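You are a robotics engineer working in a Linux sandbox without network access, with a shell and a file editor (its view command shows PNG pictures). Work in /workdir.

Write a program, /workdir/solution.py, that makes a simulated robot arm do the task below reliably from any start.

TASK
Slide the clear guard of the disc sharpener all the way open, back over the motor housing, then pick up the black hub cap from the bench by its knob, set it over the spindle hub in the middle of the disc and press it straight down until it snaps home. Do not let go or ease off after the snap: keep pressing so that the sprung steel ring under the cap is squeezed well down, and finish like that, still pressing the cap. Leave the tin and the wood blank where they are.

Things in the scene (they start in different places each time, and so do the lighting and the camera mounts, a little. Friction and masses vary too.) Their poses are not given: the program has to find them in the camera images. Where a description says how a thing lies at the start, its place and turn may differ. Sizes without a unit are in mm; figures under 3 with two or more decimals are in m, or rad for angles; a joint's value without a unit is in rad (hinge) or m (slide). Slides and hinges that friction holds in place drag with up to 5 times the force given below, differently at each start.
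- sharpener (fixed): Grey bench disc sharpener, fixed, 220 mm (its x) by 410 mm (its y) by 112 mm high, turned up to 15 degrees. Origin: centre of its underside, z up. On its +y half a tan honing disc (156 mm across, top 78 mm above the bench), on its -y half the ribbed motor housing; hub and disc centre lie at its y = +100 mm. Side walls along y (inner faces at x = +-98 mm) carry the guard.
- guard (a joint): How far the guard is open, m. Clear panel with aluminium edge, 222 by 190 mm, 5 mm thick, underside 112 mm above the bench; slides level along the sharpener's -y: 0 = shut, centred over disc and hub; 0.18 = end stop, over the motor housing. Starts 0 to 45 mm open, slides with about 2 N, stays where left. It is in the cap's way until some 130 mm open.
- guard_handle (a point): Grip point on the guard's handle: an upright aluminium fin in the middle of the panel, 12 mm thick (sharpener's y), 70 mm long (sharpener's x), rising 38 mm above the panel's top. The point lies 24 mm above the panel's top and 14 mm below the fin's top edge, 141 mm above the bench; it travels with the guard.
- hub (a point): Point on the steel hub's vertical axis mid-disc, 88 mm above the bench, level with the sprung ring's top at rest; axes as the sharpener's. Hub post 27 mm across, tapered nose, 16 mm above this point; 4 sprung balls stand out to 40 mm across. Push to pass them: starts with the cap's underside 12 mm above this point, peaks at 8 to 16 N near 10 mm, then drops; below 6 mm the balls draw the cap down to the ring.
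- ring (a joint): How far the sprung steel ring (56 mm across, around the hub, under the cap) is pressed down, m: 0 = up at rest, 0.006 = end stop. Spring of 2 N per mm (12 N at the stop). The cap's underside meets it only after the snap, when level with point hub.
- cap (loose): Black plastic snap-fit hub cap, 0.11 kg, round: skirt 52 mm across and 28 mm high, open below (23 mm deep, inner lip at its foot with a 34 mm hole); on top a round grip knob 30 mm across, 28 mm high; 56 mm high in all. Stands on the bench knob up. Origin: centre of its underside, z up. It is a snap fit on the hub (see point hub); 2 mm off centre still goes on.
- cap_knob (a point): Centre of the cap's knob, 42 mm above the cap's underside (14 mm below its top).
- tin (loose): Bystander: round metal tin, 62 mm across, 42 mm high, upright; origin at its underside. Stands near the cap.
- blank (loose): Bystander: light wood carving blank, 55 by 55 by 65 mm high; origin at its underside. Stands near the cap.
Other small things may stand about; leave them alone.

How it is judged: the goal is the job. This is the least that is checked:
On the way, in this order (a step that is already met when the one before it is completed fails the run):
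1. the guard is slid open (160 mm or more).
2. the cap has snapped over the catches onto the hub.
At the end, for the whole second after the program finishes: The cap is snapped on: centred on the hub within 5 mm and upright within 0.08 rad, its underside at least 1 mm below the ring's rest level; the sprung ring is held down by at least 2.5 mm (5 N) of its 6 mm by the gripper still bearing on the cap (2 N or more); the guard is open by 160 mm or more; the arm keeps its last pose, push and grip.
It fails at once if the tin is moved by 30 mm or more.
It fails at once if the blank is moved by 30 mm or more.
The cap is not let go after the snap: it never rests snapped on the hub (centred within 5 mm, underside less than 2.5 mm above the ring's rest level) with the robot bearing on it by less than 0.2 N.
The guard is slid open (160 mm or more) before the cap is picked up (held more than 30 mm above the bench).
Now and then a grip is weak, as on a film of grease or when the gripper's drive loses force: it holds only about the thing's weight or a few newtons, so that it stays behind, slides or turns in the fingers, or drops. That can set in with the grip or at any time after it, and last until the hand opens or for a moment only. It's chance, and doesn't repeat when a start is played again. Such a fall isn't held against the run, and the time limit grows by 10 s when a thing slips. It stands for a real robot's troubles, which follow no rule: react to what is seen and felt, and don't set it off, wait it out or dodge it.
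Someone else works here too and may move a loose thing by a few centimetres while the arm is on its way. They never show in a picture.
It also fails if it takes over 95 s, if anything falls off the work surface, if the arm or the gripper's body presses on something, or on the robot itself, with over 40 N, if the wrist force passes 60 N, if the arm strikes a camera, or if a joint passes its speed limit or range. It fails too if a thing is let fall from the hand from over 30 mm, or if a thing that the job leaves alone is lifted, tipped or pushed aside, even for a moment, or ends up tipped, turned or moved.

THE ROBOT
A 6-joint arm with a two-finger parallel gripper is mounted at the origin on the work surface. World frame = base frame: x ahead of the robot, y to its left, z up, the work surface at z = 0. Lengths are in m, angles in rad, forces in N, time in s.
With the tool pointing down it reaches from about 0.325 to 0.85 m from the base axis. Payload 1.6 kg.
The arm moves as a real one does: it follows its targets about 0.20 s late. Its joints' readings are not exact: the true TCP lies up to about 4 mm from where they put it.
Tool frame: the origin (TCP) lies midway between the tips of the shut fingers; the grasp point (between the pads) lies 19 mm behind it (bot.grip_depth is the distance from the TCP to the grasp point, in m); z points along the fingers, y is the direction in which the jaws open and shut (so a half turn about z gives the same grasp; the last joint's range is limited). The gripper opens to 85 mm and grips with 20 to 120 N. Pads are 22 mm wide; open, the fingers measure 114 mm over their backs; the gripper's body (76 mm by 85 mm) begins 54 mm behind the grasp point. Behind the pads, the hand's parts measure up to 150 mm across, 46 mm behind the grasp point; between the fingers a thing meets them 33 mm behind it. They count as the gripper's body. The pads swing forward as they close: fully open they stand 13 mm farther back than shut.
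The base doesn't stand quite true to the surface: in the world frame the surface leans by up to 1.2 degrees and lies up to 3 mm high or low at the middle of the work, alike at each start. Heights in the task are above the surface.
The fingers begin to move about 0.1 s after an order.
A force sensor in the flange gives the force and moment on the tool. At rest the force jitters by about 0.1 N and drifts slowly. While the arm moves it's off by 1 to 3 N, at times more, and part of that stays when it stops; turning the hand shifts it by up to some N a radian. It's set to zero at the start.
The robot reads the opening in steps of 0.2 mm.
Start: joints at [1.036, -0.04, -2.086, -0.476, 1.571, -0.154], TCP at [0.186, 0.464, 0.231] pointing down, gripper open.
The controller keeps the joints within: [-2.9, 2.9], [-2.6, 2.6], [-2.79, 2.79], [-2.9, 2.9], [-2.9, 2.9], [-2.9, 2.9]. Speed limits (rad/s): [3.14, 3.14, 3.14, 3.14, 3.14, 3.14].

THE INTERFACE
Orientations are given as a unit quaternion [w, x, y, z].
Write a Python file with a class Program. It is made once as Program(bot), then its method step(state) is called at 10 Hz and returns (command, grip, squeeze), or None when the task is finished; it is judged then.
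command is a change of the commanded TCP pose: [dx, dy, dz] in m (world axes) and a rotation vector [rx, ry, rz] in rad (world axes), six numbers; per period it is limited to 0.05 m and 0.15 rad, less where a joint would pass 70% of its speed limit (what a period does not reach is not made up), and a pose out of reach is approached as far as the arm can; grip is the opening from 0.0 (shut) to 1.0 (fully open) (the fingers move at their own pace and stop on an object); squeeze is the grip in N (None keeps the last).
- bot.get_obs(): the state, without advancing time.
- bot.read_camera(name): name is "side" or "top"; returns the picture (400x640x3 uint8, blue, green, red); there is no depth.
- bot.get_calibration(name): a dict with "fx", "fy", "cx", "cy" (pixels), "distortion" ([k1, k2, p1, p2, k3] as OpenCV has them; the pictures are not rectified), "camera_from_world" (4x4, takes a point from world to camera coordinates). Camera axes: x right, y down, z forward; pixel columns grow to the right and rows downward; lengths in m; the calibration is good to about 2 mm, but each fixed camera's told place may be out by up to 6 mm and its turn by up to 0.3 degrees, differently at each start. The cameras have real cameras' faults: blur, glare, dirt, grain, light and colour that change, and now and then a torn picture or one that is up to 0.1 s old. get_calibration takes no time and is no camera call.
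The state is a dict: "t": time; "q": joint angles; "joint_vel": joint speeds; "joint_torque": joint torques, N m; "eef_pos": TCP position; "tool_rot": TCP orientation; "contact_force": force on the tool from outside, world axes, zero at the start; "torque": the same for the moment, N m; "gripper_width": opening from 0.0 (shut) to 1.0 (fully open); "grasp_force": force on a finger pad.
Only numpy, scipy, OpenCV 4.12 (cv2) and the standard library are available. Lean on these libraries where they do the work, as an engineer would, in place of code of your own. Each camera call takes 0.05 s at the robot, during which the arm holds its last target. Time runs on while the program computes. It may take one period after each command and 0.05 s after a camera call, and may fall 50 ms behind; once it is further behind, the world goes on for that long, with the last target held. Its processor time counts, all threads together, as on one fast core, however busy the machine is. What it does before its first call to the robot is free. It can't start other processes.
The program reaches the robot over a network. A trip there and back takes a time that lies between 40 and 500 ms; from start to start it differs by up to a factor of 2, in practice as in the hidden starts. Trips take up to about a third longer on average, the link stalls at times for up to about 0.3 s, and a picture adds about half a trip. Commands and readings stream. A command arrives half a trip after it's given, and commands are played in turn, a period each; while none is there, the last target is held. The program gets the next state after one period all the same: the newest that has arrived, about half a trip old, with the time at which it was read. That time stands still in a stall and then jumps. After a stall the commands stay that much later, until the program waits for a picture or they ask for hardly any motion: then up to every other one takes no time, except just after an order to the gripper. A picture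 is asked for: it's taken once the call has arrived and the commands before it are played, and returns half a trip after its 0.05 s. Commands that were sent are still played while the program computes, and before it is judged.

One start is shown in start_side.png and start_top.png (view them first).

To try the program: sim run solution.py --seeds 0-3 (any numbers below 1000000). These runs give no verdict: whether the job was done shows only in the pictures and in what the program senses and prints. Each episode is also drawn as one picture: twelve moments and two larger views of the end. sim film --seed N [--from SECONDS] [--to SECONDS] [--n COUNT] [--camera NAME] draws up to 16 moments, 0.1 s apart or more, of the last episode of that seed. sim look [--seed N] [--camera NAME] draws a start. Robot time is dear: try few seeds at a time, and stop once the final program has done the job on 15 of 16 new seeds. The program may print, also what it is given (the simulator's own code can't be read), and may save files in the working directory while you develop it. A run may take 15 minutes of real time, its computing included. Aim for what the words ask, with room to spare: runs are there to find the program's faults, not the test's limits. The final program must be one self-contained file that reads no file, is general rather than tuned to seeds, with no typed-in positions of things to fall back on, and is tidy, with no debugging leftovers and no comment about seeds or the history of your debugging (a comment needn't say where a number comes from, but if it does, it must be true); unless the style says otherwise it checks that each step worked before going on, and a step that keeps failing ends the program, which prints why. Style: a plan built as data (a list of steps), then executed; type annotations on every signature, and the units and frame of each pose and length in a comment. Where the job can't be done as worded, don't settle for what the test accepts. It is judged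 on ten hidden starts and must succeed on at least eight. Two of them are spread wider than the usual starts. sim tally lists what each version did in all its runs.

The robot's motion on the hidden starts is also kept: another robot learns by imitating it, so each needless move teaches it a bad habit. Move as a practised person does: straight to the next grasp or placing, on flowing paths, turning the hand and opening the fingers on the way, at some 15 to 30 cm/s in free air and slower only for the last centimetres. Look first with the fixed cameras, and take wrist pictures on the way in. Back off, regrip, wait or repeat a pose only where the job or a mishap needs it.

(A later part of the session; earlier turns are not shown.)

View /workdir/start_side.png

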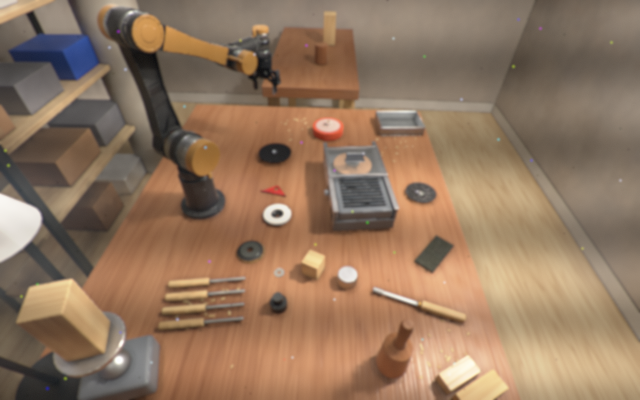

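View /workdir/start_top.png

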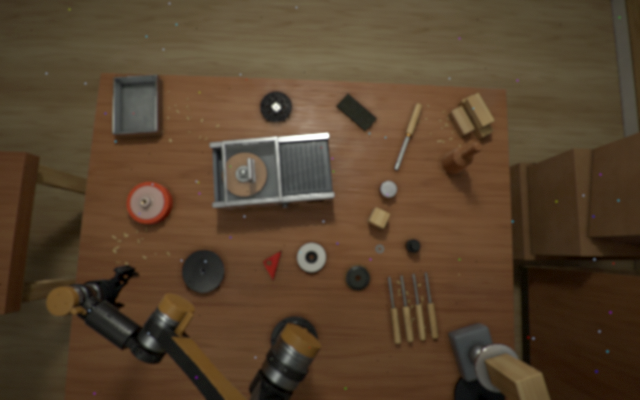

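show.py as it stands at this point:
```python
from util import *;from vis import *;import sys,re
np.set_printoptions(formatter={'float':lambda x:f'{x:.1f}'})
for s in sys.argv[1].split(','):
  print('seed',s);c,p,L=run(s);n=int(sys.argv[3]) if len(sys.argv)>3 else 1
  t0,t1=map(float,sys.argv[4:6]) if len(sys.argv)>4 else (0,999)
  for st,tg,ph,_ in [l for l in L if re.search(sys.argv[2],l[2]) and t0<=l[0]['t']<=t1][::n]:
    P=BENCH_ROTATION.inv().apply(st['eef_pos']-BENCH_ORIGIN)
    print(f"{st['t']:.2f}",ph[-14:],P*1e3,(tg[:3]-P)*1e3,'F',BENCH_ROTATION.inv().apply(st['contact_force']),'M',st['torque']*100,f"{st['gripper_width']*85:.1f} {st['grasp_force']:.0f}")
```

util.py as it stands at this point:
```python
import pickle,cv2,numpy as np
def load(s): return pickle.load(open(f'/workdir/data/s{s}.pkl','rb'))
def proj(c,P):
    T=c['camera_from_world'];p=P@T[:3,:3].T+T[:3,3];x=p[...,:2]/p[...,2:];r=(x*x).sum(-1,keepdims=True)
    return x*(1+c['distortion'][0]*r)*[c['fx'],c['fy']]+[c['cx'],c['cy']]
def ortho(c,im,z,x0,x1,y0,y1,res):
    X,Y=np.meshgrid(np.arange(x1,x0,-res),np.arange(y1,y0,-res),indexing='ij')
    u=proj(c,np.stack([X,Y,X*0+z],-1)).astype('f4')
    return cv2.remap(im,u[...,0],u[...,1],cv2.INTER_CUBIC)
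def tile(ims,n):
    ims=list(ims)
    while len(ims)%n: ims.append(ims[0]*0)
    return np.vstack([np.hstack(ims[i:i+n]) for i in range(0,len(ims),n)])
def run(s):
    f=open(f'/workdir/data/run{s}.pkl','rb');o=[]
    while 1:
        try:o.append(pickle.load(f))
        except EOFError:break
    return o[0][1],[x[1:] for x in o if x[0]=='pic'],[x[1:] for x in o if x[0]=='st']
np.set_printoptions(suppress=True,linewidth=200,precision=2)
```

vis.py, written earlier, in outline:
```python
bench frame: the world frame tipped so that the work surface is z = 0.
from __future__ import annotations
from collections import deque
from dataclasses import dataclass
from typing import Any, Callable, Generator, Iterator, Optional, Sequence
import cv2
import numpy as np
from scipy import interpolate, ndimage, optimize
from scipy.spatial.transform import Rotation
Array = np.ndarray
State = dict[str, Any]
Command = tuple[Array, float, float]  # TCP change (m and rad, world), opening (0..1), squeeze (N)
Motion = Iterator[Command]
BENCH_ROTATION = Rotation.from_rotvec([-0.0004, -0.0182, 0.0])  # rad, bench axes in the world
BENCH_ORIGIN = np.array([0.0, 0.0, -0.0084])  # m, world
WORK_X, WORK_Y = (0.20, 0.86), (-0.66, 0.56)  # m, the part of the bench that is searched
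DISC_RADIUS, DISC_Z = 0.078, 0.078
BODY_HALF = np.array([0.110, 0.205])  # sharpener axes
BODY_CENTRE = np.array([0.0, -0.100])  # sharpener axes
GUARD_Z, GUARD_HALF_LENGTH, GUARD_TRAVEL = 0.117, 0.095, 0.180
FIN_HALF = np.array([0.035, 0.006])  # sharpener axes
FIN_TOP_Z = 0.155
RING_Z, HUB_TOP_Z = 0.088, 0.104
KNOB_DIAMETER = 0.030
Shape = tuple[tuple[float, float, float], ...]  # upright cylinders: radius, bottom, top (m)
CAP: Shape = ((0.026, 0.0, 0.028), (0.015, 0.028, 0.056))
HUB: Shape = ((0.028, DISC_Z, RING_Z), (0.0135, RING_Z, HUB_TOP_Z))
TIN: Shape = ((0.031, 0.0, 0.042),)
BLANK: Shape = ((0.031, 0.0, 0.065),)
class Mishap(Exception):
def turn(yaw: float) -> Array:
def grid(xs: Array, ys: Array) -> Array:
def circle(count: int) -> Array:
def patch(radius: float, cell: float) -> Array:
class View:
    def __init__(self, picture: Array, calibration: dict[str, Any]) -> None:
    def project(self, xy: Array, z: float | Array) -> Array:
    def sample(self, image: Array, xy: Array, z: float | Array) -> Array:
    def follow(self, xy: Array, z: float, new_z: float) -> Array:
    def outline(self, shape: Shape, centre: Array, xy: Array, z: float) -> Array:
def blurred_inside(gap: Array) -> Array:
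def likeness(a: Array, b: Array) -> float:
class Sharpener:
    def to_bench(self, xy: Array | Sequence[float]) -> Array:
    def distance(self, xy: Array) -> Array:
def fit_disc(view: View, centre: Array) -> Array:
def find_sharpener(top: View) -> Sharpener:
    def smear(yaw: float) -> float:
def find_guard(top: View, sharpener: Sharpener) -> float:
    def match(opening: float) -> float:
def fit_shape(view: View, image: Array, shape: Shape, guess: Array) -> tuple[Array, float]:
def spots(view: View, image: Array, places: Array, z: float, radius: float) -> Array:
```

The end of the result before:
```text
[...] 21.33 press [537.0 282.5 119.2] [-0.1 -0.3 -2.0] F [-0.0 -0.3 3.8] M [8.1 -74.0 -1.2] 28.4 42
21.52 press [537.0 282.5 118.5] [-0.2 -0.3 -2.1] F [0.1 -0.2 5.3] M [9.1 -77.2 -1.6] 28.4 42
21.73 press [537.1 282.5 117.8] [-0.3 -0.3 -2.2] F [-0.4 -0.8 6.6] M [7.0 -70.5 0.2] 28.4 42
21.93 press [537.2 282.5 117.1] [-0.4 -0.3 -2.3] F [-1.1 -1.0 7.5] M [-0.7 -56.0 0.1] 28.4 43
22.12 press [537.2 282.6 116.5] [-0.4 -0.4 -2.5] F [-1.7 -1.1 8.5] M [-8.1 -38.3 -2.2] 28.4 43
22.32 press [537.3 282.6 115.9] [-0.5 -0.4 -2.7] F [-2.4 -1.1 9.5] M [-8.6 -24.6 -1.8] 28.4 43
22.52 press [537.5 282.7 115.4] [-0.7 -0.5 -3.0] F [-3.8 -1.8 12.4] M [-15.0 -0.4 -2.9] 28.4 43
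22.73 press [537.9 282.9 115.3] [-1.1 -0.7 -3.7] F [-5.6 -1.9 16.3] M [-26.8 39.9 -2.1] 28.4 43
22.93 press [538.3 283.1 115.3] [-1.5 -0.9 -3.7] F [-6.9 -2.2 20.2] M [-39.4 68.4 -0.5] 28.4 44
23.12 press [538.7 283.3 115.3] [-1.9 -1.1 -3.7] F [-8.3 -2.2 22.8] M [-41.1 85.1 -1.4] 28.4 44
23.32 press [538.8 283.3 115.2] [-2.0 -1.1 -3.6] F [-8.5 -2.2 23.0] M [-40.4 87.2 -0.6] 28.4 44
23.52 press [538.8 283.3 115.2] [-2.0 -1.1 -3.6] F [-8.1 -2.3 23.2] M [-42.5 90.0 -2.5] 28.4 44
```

View /workdir/pics/film_25_2.png

```bash
cd /workdir; python3 show.py 0,2 'grip|slide|creep' 3; python3 show.py 0,2 carry 4;python3 show.py 0,2 press 3; python3 - <<'E'
from util import *;from vis import *
o=[]
for s in range(3):
    c,p,L=run(s);I=L[-1][3]['info']
    for k,P in((2,I['cap']),(2,I['hs']),(3,I['hs']),(4,I['hs'])):
        v=View(p[k][1],c['side']);u=v.project(P,.1).astype(int)
        o.append(cv2.resize(p[k][1][u[1]-40:u[1]+40,u[0]-40:u[0]+40],None,fx=5,fy=5,interpolation=cv2.INTER_CUBIC))
cv2.imwrite('pics/a.png',tile(o,4))
E
```

View /workdir/pics/a.png

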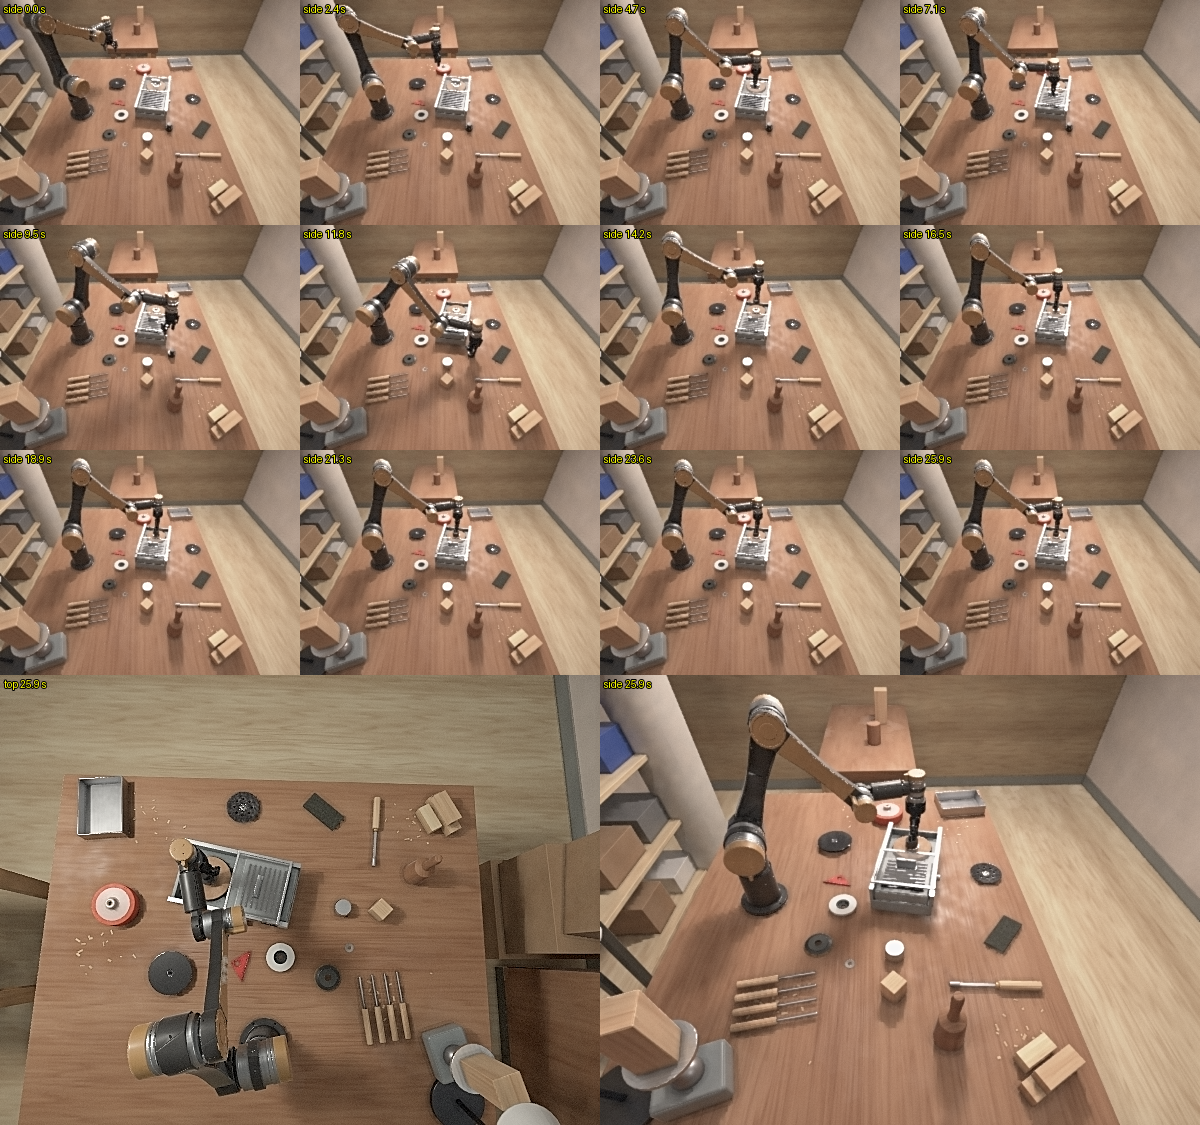

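```text
seed 0
3.36 grip [581.9 157.9 175.0] [3.3 -1.2 -48.0] F [5.4 -7.9 0.5] M [-26.1 -19.9 -7.3] 55.1 0
3.66 grip [585.2 155.3 135.1] [-0.0 1.4 -8.1] F [5.3 -7.1 -0.6] M [-21.0 -16.5 -8.2] 55.1 0
3.96 grip [585.5 158.8 128.7] [-0.3 -2.1 -1.7] F [6.1 -2.4 3.2] M [36.6 -34.5 -5.6] 15.8 1
4.26 slide [585.5 158.7 128.7] [-6.6 -27.3 -1.7] F [-4.0 -6.5 12.6] M [-21.4 150.1 24.0] 11.4 35
4.56 slide [584.9 156.1 128.6] [-18.7 -76.3 -1.6] F [3.3 -1.0 11.9] M [56.8 40.7 11.3] 11.4 35
4.86 slide [576.2 120.6 128.6] [-20.3 -82.4 -1.6] F [-1.2 -1.3 14.8] M [70.6 116.0 7.7] 11.4 35
5.16 creep [564.1 70.6 128.5] [-9.4 -37.8 -1.5] F [-7.3 -0.7 17.9] M [86.5 198.6 8.8] 11.4 36
5.45 creep [557.0 41.6 128.5] [-2.9 -11.1 -1.5] F [-5.8 -1.0 18.9] M [80.3 189.7 13.8] 11.4 36
5.75 creep [555.7 36.3 128.5] [-2.2 -8.1 -1.5] F [-4.5 -0.9 18.2] M [79.1 174.3 10.4] 11.4 36
6.03 creep [555.2 34.0 128.5] [-2.2 -8.2 -1.5] F [-4.7 -0.3 18.3] M [81.3 176.8 10.1] 11.4 36
6.36 creep [554.5 31.4 128.5] [-2.2 -7.9 -1.5] F [-4.7 -0.4 18.2] M [82.8 179.1 10.0] 11.4 36
6.66 creep [554.0 29.1 128.5] [-2.2 -7.9 -1.5] F [-5.0 -0.1 18.8] M [83.6 182.7 10.3] 11.4 36
6.96 creep [553.4 26.7 128.4] [-2.2 -7.9 -1.4] F [-5.8 -0.2 18.8] M [84.9 188.2 10.4] 11.4 36
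7.24 creep [553.2 25.9 128.5] [-2.5 -9.4 -1.5] F [1.9 5.8 14.0] M [164.9 66.8 3.5] 11.4 35
11.05 grip [507.4 -240.2 77.9] [-1.3 0.1 -45.9] F [6.3 -5.5 -0.2] M [-21.8 -18.4 -7.1] 60.0 0
11.35 grip [506.5 -240.0 38.0] [-0.3 -0.1 -6.0] F [4.8 -5.3 -0.4] M [-17.6 -17.4 -7.0] 60.0 0
seed 2
3.25 grip [558.6 173.4 167.9] [1.6 -0.2 -40.9] F [-1.8 -1.6 0.3] M [-1.6 -1.4 -2.2] 55.1 0
3.55 grip [560.3 171.9 132.7] [-0.1 1.3 -5.7] F [-1.7 -1.1 0.0] M [-0.3 -0.5 -1.9] 53.6 0
3.86 slide [560.4 175.5 128.3] [-0.8 -5.0 -1.3] F [-6.5 0.3 13.6] M [12.8 90.0 31.5] 11.4 36
4.14 slide [560.4 175.5 128.4] [-8.8 -43.2 -1.4] F [-6.0 0.8 9.3] M [22.1 77.7 31.0] 11.4 35
4.45 slide [557.5 161.4 128.3] [-16.5 -79.6 -1.3] F [-0.4 8.0 9.1] M [116.6 -0.8 17.8] 11.4 35
4.76 slide [548.1 115.1 128.2] [-15.4 -73.4 -1.2] F [-4.4 7.6 11.5] M [126.4 67.4 15.8] 11.4 35
5.05 creep [538.6 68.6 128.2] [-7.0 -32.0 -1.2] F [-7.4 7.2 13.5] M [130.3 103.2 18.3] 11.4 35
5.35 creep [533.6 44.2 128.2] [-2.5 -10.1 -1.2] F [-5.3 6.8 12.8] M [117.7 68.9 19.5] 11.4 35
5.64 creep [532.8 40.1 128.1] [-2.2 -8.3 -1.1] F [-4.2 7.1 12.4] M [117.4 59.7 18.8] 11.4 35
5.96 creep [532.2 37.6 128.2] [-2.1 -8.1 -1.2] F [-4.4 7.0 12.5] M [117.3 59.3 17.3] 11.4 35
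6.26 creep [531.8 35.2 128.1] [-2.1 -8.1 -1.1] F [-3.6 6.4 12.4] M [118.0 61.6 19.1] 11.4 35
6.55 creep [531.3 32.9 128.2] [-2.2 -8.1 -1.2] F [-4.3 6.6 12.1] M [119.3 61.1 17.8] 11.4 35
6.86 creep [530.8 30.5 128.2] [-2.2 -8.0 -1.2] F [-4.1 7.0 12.6] M [118.2 64.1 18.7] 11.4 35
7.13 creep [530.4 28.3 128.2] [-2.2 -8.3 -1.2] F [-4.6 6.8 12.7] M [119.0 66.3 19.5] 11.4 35
10.81 grip [640.0 -196.0 70.6] [5.8 -7.2 -38.6] F [-2.8 -0.2 -0.4] M [0.1 -2.4 -1.2] 60.0 0
11.11 grip [644.5 -201.5 35.8] [1.3 -1.7 -3.8] F [-3.3 0.1 0.4] M [-2.0 -0.5 -2.0] 58.7 0
seed 0
11.64 carry [506.3 -240.7 33.0] [-0.2 0.6 2.1] F [3.9 -5.3 5.8] M [-4.3 5.1 -6.3] 28.4 40
12.03 carry [506.4 -240.8 33.0] [-0.3 0.7 72.3] F [5.4 -5.8 4.7] M [-13.3 -12.2 -6.9] 28.4 40
12.45 carry [504.7 -239.1 76.1] [5.6 19.6 124.6] F [4.2 -5.6 -1.8] M [-20.7 -17.9 -7.6] 28.4 40
12.83 carry [506.9 -233.4 171.7] [23.7 113.2 43.3] F [4.6 -6.5 -0.7] M [-27.4 -15.4 -6.8] 28.4 40
13.24 carry [524.3 -154.9 213.3] [28.4 143.3 1.7] F [4.8 -6.3 -2.0] M [-24.0 -14.2 -6.2] 28.4 40
13.64 carry [545.2 -46.6 214.2] [29.7 143.7 0.8] F [4.6 -6.5 -2.1] M [-23.8 -16.0 -7.1] 28.4 40
14.01 carry [565.6 52.5 214.5] [28.5 139.1 -13.8] F [5.1 -7.0 -1.2] M [-25.0 -17.7 -6.5] 28.4 40
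14.45 carry [588.1 168.6 207.8] [7.9 32.0 -60.7] F [5.1 -6.2 -1.5] M [-19.2 -18.1 -7.2] 28.4 40
14.85 carry [595.3 200.7 160.8] [0.6 -0.0 -16.8] F [5.2 -6.8 -2.3] M [-22.4 -19.3 -8.4] 28.4 40
seed 2
11.41 carry [646.1 -203.0 32.7] [-0.3 -0.3 2.3] F [-4.2 -0.2 3.8] M [7.1 19.4 -1.0] 28.3 40
11.81 carry [645.8 -202.9 32.8] [-0.0 -0.4 71.4] F [-2.5 -0.7 -0.2] M [-1.5 -7.7 -1.6] 28.3 39
12.19 carry [645.3 -202.9 81.7] [-3.2 18.7 117.5] F [-2.5 -0.9 -1.4] M [-0.2 -4.0 -1.3] 28.3 39
12.61 carry [642.5 -194.5 182.8] [-19.4 107.7 32.2] F [-2.6 -1.9 -0.8] M [-5.5 -3.7 -0.1] 28.3 40
13.01 carry [627.4 -109.9 214.6] [-25.3 131.2 0.4] F [-2.7 -0.6 -1.6] M [-0.1 -1.7 -1.1] 28.3 40
13.41 carry [607.2 -2.0 215.4] [-26.0 131.3 -0.4] F [-2.5 -1.2 -1.7] M [-0.0 -1.6 -1.8] 28.3 39
13.80 carry [587.3 103.7 215.4] [-20.5 99.4 -27.9] F [-2.4 -1.8 -1.0] M [-0.2 -1.5 -1.9] 28.3 39
14.20 carry [570.3 191.9 198.2] [-3.7 12.1 -54.2] F [-2.5 -0.4 -0.3] M [6.6 -0.4 -3.6] 28.3 40
seed 0
15.33 press [596.1 200.0 144.3] [-0.1 0.7 -0.7] F [5.3 -7.0 -1.3] M [-24.9 -16.4 -8.5] 28.4 40
15.61 press [595.9 200.7 143.9] [0.1 -0.0 -1.5] F [5.1 -7.4 -1.6] M [-24.7 -16.6 -7.9] 28.4 40
15.93 press [595.8 200.8 142.9] [0.2 -0.2 -1.7] F [5.5 -6.5 -1.5] M [-22.2 -16.1 -8.3] 28.4 40
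16.23 press [595.8 200.8 141.8] [0.2 -0.2 -1.8] F [5.3 -6.5 -1.4] M [-22.6 -18.6 -7.5] 28.4 40
16.53 press [595.8 200.8 140.6] [0.2 -0.2 -1.8] F [5.2 -6.7 -1.3] M [-22.8 -17.3 -8.8] 28.4 40
16.82 press [595.8 200.9 139.6] [0.2 -0.2 -2.0] F [5.5 -6.7 -1.6] M [-23.0 -16.4 -8.1] 28.4 40
17.12 press [595.8 200.9 138.4] [0.2 -0.2 -2.0] F [5.6 -6.8 -1.1] M [-22.8 -16.6 -8.1] 28.4 40
17.43 press [595.8 200.9 137.2] [0.2 -0.2 -2.0] F [5.3 -7.3 -1.5] M [-26.3 -18.0 -8.2] 28.4 40
17.73 press [595.8 200.9 136.0] [0.2 -0.2 -2.0] F [4.9 -7.0 -2.1] M [-27.3 -14.9 -5.2] 28.4 40
18.03 press [595.8 200.9 134.7] [0.2 -0.2 -1.9] F [5.5 -6.9 -1.2] M [-24.3 -17.8 -7.9] 28.4 40
18.33 press [595.8 200.9 133.6] [0.2 -0.2 -2.0] F [5.6 -7.4 -1.6] M [-25.6 -18.0 -8.8] 28.4 40
18.62 press [596.1 201.1 132.9] [-0.1 -0.4 -2.5] F [4.8 -7.3 1.7] M [-27.6 -3.3 -8.9] 28.4 40
18.93 press [596.6 201.1 132.4] [-0.6 -0.4 -3.2] F [4.3 -7.5 6.6] M [-33.6 17.4 -8.5] 28.4 40
19.23 press [597.1 201.1 132.0] [-1.1 -0.4 -4.0] F [3.3 -7.1 10.3] M [-37.8 40.3 -9.0] 28.4 41
19.51 press [597.4 201.1 131.4] [-1.4 -0.4 -4.6] F [2.7 -7.7 12.0] M [-42.3 55.9 -9.0] 28.4 41
19.82 press [597.8 201.1 130.8] [-1.8 -0.4 -5.2] F [2.0 -7.8 14.9] M [-49.4 69.2 -8.7] 28.4 41
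20.09 press [595.7 201.1 126.6] [0.3 -0.4 -2.2] F [6.7 -6.6 -1.9] M [-16.4 -38.4 -2.7] 28.4 40
20.43 press [594.5 200.9 123.2] [1.4 -0.2 -0.0] F [10.0 -6.4 -11.8] M [-7.3 -110.7 -7.8] 28.4 40
20.73 press [595.0 200.8 123.0] [1.0 -0.2 -1.0] F [7.1 -6.3 -11.6] M [-17.9 -44.0 -8.1] 28.4 40
21.02 press [595.7 201.0 122.8] [0.3 -0.4 -2.0] F [5.0 -6.7 -9.0] M [-25.3 -6.0 -9.2] 28.4 40
21.31 press [596.1 201.0 122.2] [-0.1 -0.4 -2.6] F [4.0 -6.9 -6.2] M [-28.0 2.2 -7.4] 28.4 41
21.63 press [596.5 201.1 121.4] [-0.5 -0.5 -3.0] F [5.1 -6.8 -2.5] M [-24.4 -8.6 -8.4] 28.4 41
21.92 press [596.4 201.1 120.1] [-0.4 -0.4 -2.9] F [5.8 -6.6 0.8] M [-21.0 -23.1 -9.2] 28.4 41
22.15 press [596.3 201.1 119.1] [-0.4 -0.4 -3.1] F [5.9 -6.5 2.2] M [-17.8 -30.1 -7.5] 28.4 42
22.49 press [596.3 201.0 117.7] [-0.3 -0.4 -2.9] F [6.7 -6.1 4.8] M [-9.1 -40.9 -8.0] 28.4 42
22.82 press [596.4 201.0 116.7] [-0.4 -0.4 -3.1] F [5.9 -5.8 6.5] M [-12.9 -20.3 -7.3] 28.4 42
23.13 press [596.4 201.0 115.7] [-0.5 -0.4 -3.3] F [4.3 -7.2 9.0] M [-24.6 10.2 -9.2] 28.4 42
23.43 press [596.7 201.1 115.1] [-0.7 -0.4 -3.9] F [2.0 -7.4 12.5] M [-38.4 51.5 -8.7] 28.4 43
23.73 press [597.3 201.3 114.9] [-1.3 -0.6 -4.5] F [0.4 -8.8 17.0] M [-51.5 77.9 -9.3] 28.4 43
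24.03 press [597.9 201.4 114.9] [-2.0 -0.7 -4.5] F [-1.8 -9.4 21.9] M [-70.2 128.6 -9.9] 28.4 44
24.33 press [598.4 201.5 114.8] [-2.4 -0.8 -4.4] F [-2.7 -10.0 24.9] M [-80.3 154.6 -10.3] 28.4 44
seed 2
14.90 press [567.0 203.1 144.5] [-0.4 0.9 -0.9] F [-1.9 -1.0 -0.9] M [0.3 -0.6 -1.5] 28.3 40
15.22 press [566.6 204.1 143.9] [0.1 -0.1 -1.5] F [-2.3 -1.0 -0.9] M [-0.2 -1.7 -2.8] 28.3 40
15.52 press [566.5 204.2 142.8] [0.2 -0.2 -1.6] F [-2.1 -0.8 -0.2] M [-0.5 -2.4 -4.4] 28.3 40
15.81 press [566.5 204.2 141.7] [0.2 -0.2 -1.7] F [-2.0 -0.7 -1.0] M [-0.9 -1.4 -3.5] 28.3 40
16.12 press [566.5 204.2 140.5] [0.2 -0.2 -1.7] F [-2.2 -0.8 -0.1] M [-2.5 -1.5 -3.5] 28.3 40
16.42 press [566.5 204.3 139.3] [0.2 -0.2 -1.7] F [-1.7 -0.9 -0.6] M [0.2 -1.4 -2.9] 28.3 40
16.72 press [566.5 204.3 138.1] [0.2 -0.2 -1.7] F [-1.7 -1.1 -0.9] M [0.7 -2.6 -2.1] 28.3 40
17.00 press [566.4 204.3 136.9] [0.2 -0.2 -1.7] F [-1.8 -1.6 -1.2] M [-0.1 -1.6 -2.9] 28.3 40
17.32 press [566.5 204.3 135.8] [0.2 -0.2 -1.8] F [-2.1 -1.0 -1.1] M [1.2 -1.2 -2.5] 28.3 40
17.62 press [566.5 204.2 134.6] [0.2 -0.2 -1.8] F [-1.9 -1.3 -1.1] M [0.5 -1.1 -0.8] 28.3 40
17.91 press [566.5 204.3 133.5] [0.2 -0.2 -1.9] F [-2.3 -1.2 -0.4] M [0.4 -1.1 -3.1] 28.3 40
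18.21 press [567.0 204.5 133.1] [-0.4 -0.4 -2.7] F [-2.5 -1.1 4.8] M [-2.5 12.3 -2.6] 28.3 40
18.52 press [567.7 204.6 132.8] [-1.0 -0.6 -3.6] F [-2.9 -0.5 8.5] M [-4.0 10.9 -3.8] 28.3 40
18.82 press [568.3 204.7 132.4] [-1.7 -0.6 -4.4] F [-1.9 -1.0 10.7] M [-13.8 -4.5 -4.1] 28.3 40
18.97 press [568.6 204.7 132.2] [-1.9 -0.7 -5.4] F [-1.5 -1.2 11.3] M [-31.2 -16.9 -4.0] 28.3 40
19.39 press [569.0 204.6 131.3] [-2.4 -0.6 -5.7] F [-0.4 -3.5 12.5] M [-72.0 -33.3 -2.7] 28.3 40
19.71 press [569.3 204.6 130.4] [-2.6 -0.6 -6.0] F [-0.2 -4.3 12.9] M [-80.9 -43.1 -5.2] 28.3 41
20.02 press [568.1 204.2 127.2] [-1.4 -0.1 -4.0] F [5.4 -3.0 -0.3] M [-42.7 -169.6 -4.7] 28.3 39
20.32 press [567.4 203.9 124.7] [-0.8 0.1 -2.7] F [8.1 -2.3 -5.0] M [-28.8 -233.9 -4.9] 28.3 40
20.62 press [567.1 203.6 122.8] [-0.5 0.4 -2.0] F [10.6 -2.3 -9.8] M [-29.4 -274.6 -2.5] 28.3 40
20.91 press [566.5 203.6 120.9] [0.1 0.4 -1.3] F [7.3 -1.4 -8.2] M [-2.0 -208.6 -1.6] 28.3 41
21.22 press [567.1 203.7 120.7] [-0.4 0.3 -2.3] F [4.0 -0.5 -2.4] M [-0.1 -132.6 -1.0] 28.3 42
21.52 press [567.5 203.9 120.3] [-0.8 0.1 -3.1] F [3.0 -1.1 1.5] M [0.3 -107.1 0.4] 28.3 42
21.81 press [567.6 203.9 119.4] [-1.0 0.1 -3.4] F [3.0 -1.4 3.2] M [-8.6 -99.8 -0.5] 28.3 42
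22.09 press [567.8 204.0 118.6] [-1.2 0.0 -3.8] F [3.5 -2.5 4.2] M [-9.5 -95.1 0.2] 28.3 42
22.39 press [568.1 204.0 117.7] [-1.4 0.0 -4.1] F [3.4 -2.4 6.0] M [-19.0 -90.1 -1.9] 28.3 43
22.72 press [568.3 204.1 116.7] [-1.6 -0.1 -4.3] F [2.8 -2.9 7.2] M [-25.9 -77.4 0.1] 28.3 43
23.02 press [568.4 204.1 115.8] [-1.8 -0.1 -4.6] F [1.6 -3.1 9.7] M [-38.8 -54.8 -0.2] 28.3 43
23.32 press [568.5 204.1 114.8] [-1.9 -0.1 -4.8] F [0.0 -3.2 12.0] M [-38.5 -28.2 -2.5] 28.3 43
23.61 press [569.2 204.3 114.8] [-2.5 -0.3 -4.8] F [-3.7 -3.5 18.3] M [-51.0 49.0 -4.3] 28.3 44
23.90 press [569.8 204.5 114.7] [-3.1 -0.4 -4.7] F [-5.8 -4.1 23.2] M [-60.7 86.7 -2.2] 28.3 44
24.21 press [569.8 204.5 114.7] [-3.2 -0.4 -4.7] F [-6.1 -4.1 23.5] M [-64.3 96.0 -0.2] 28.3 44
```

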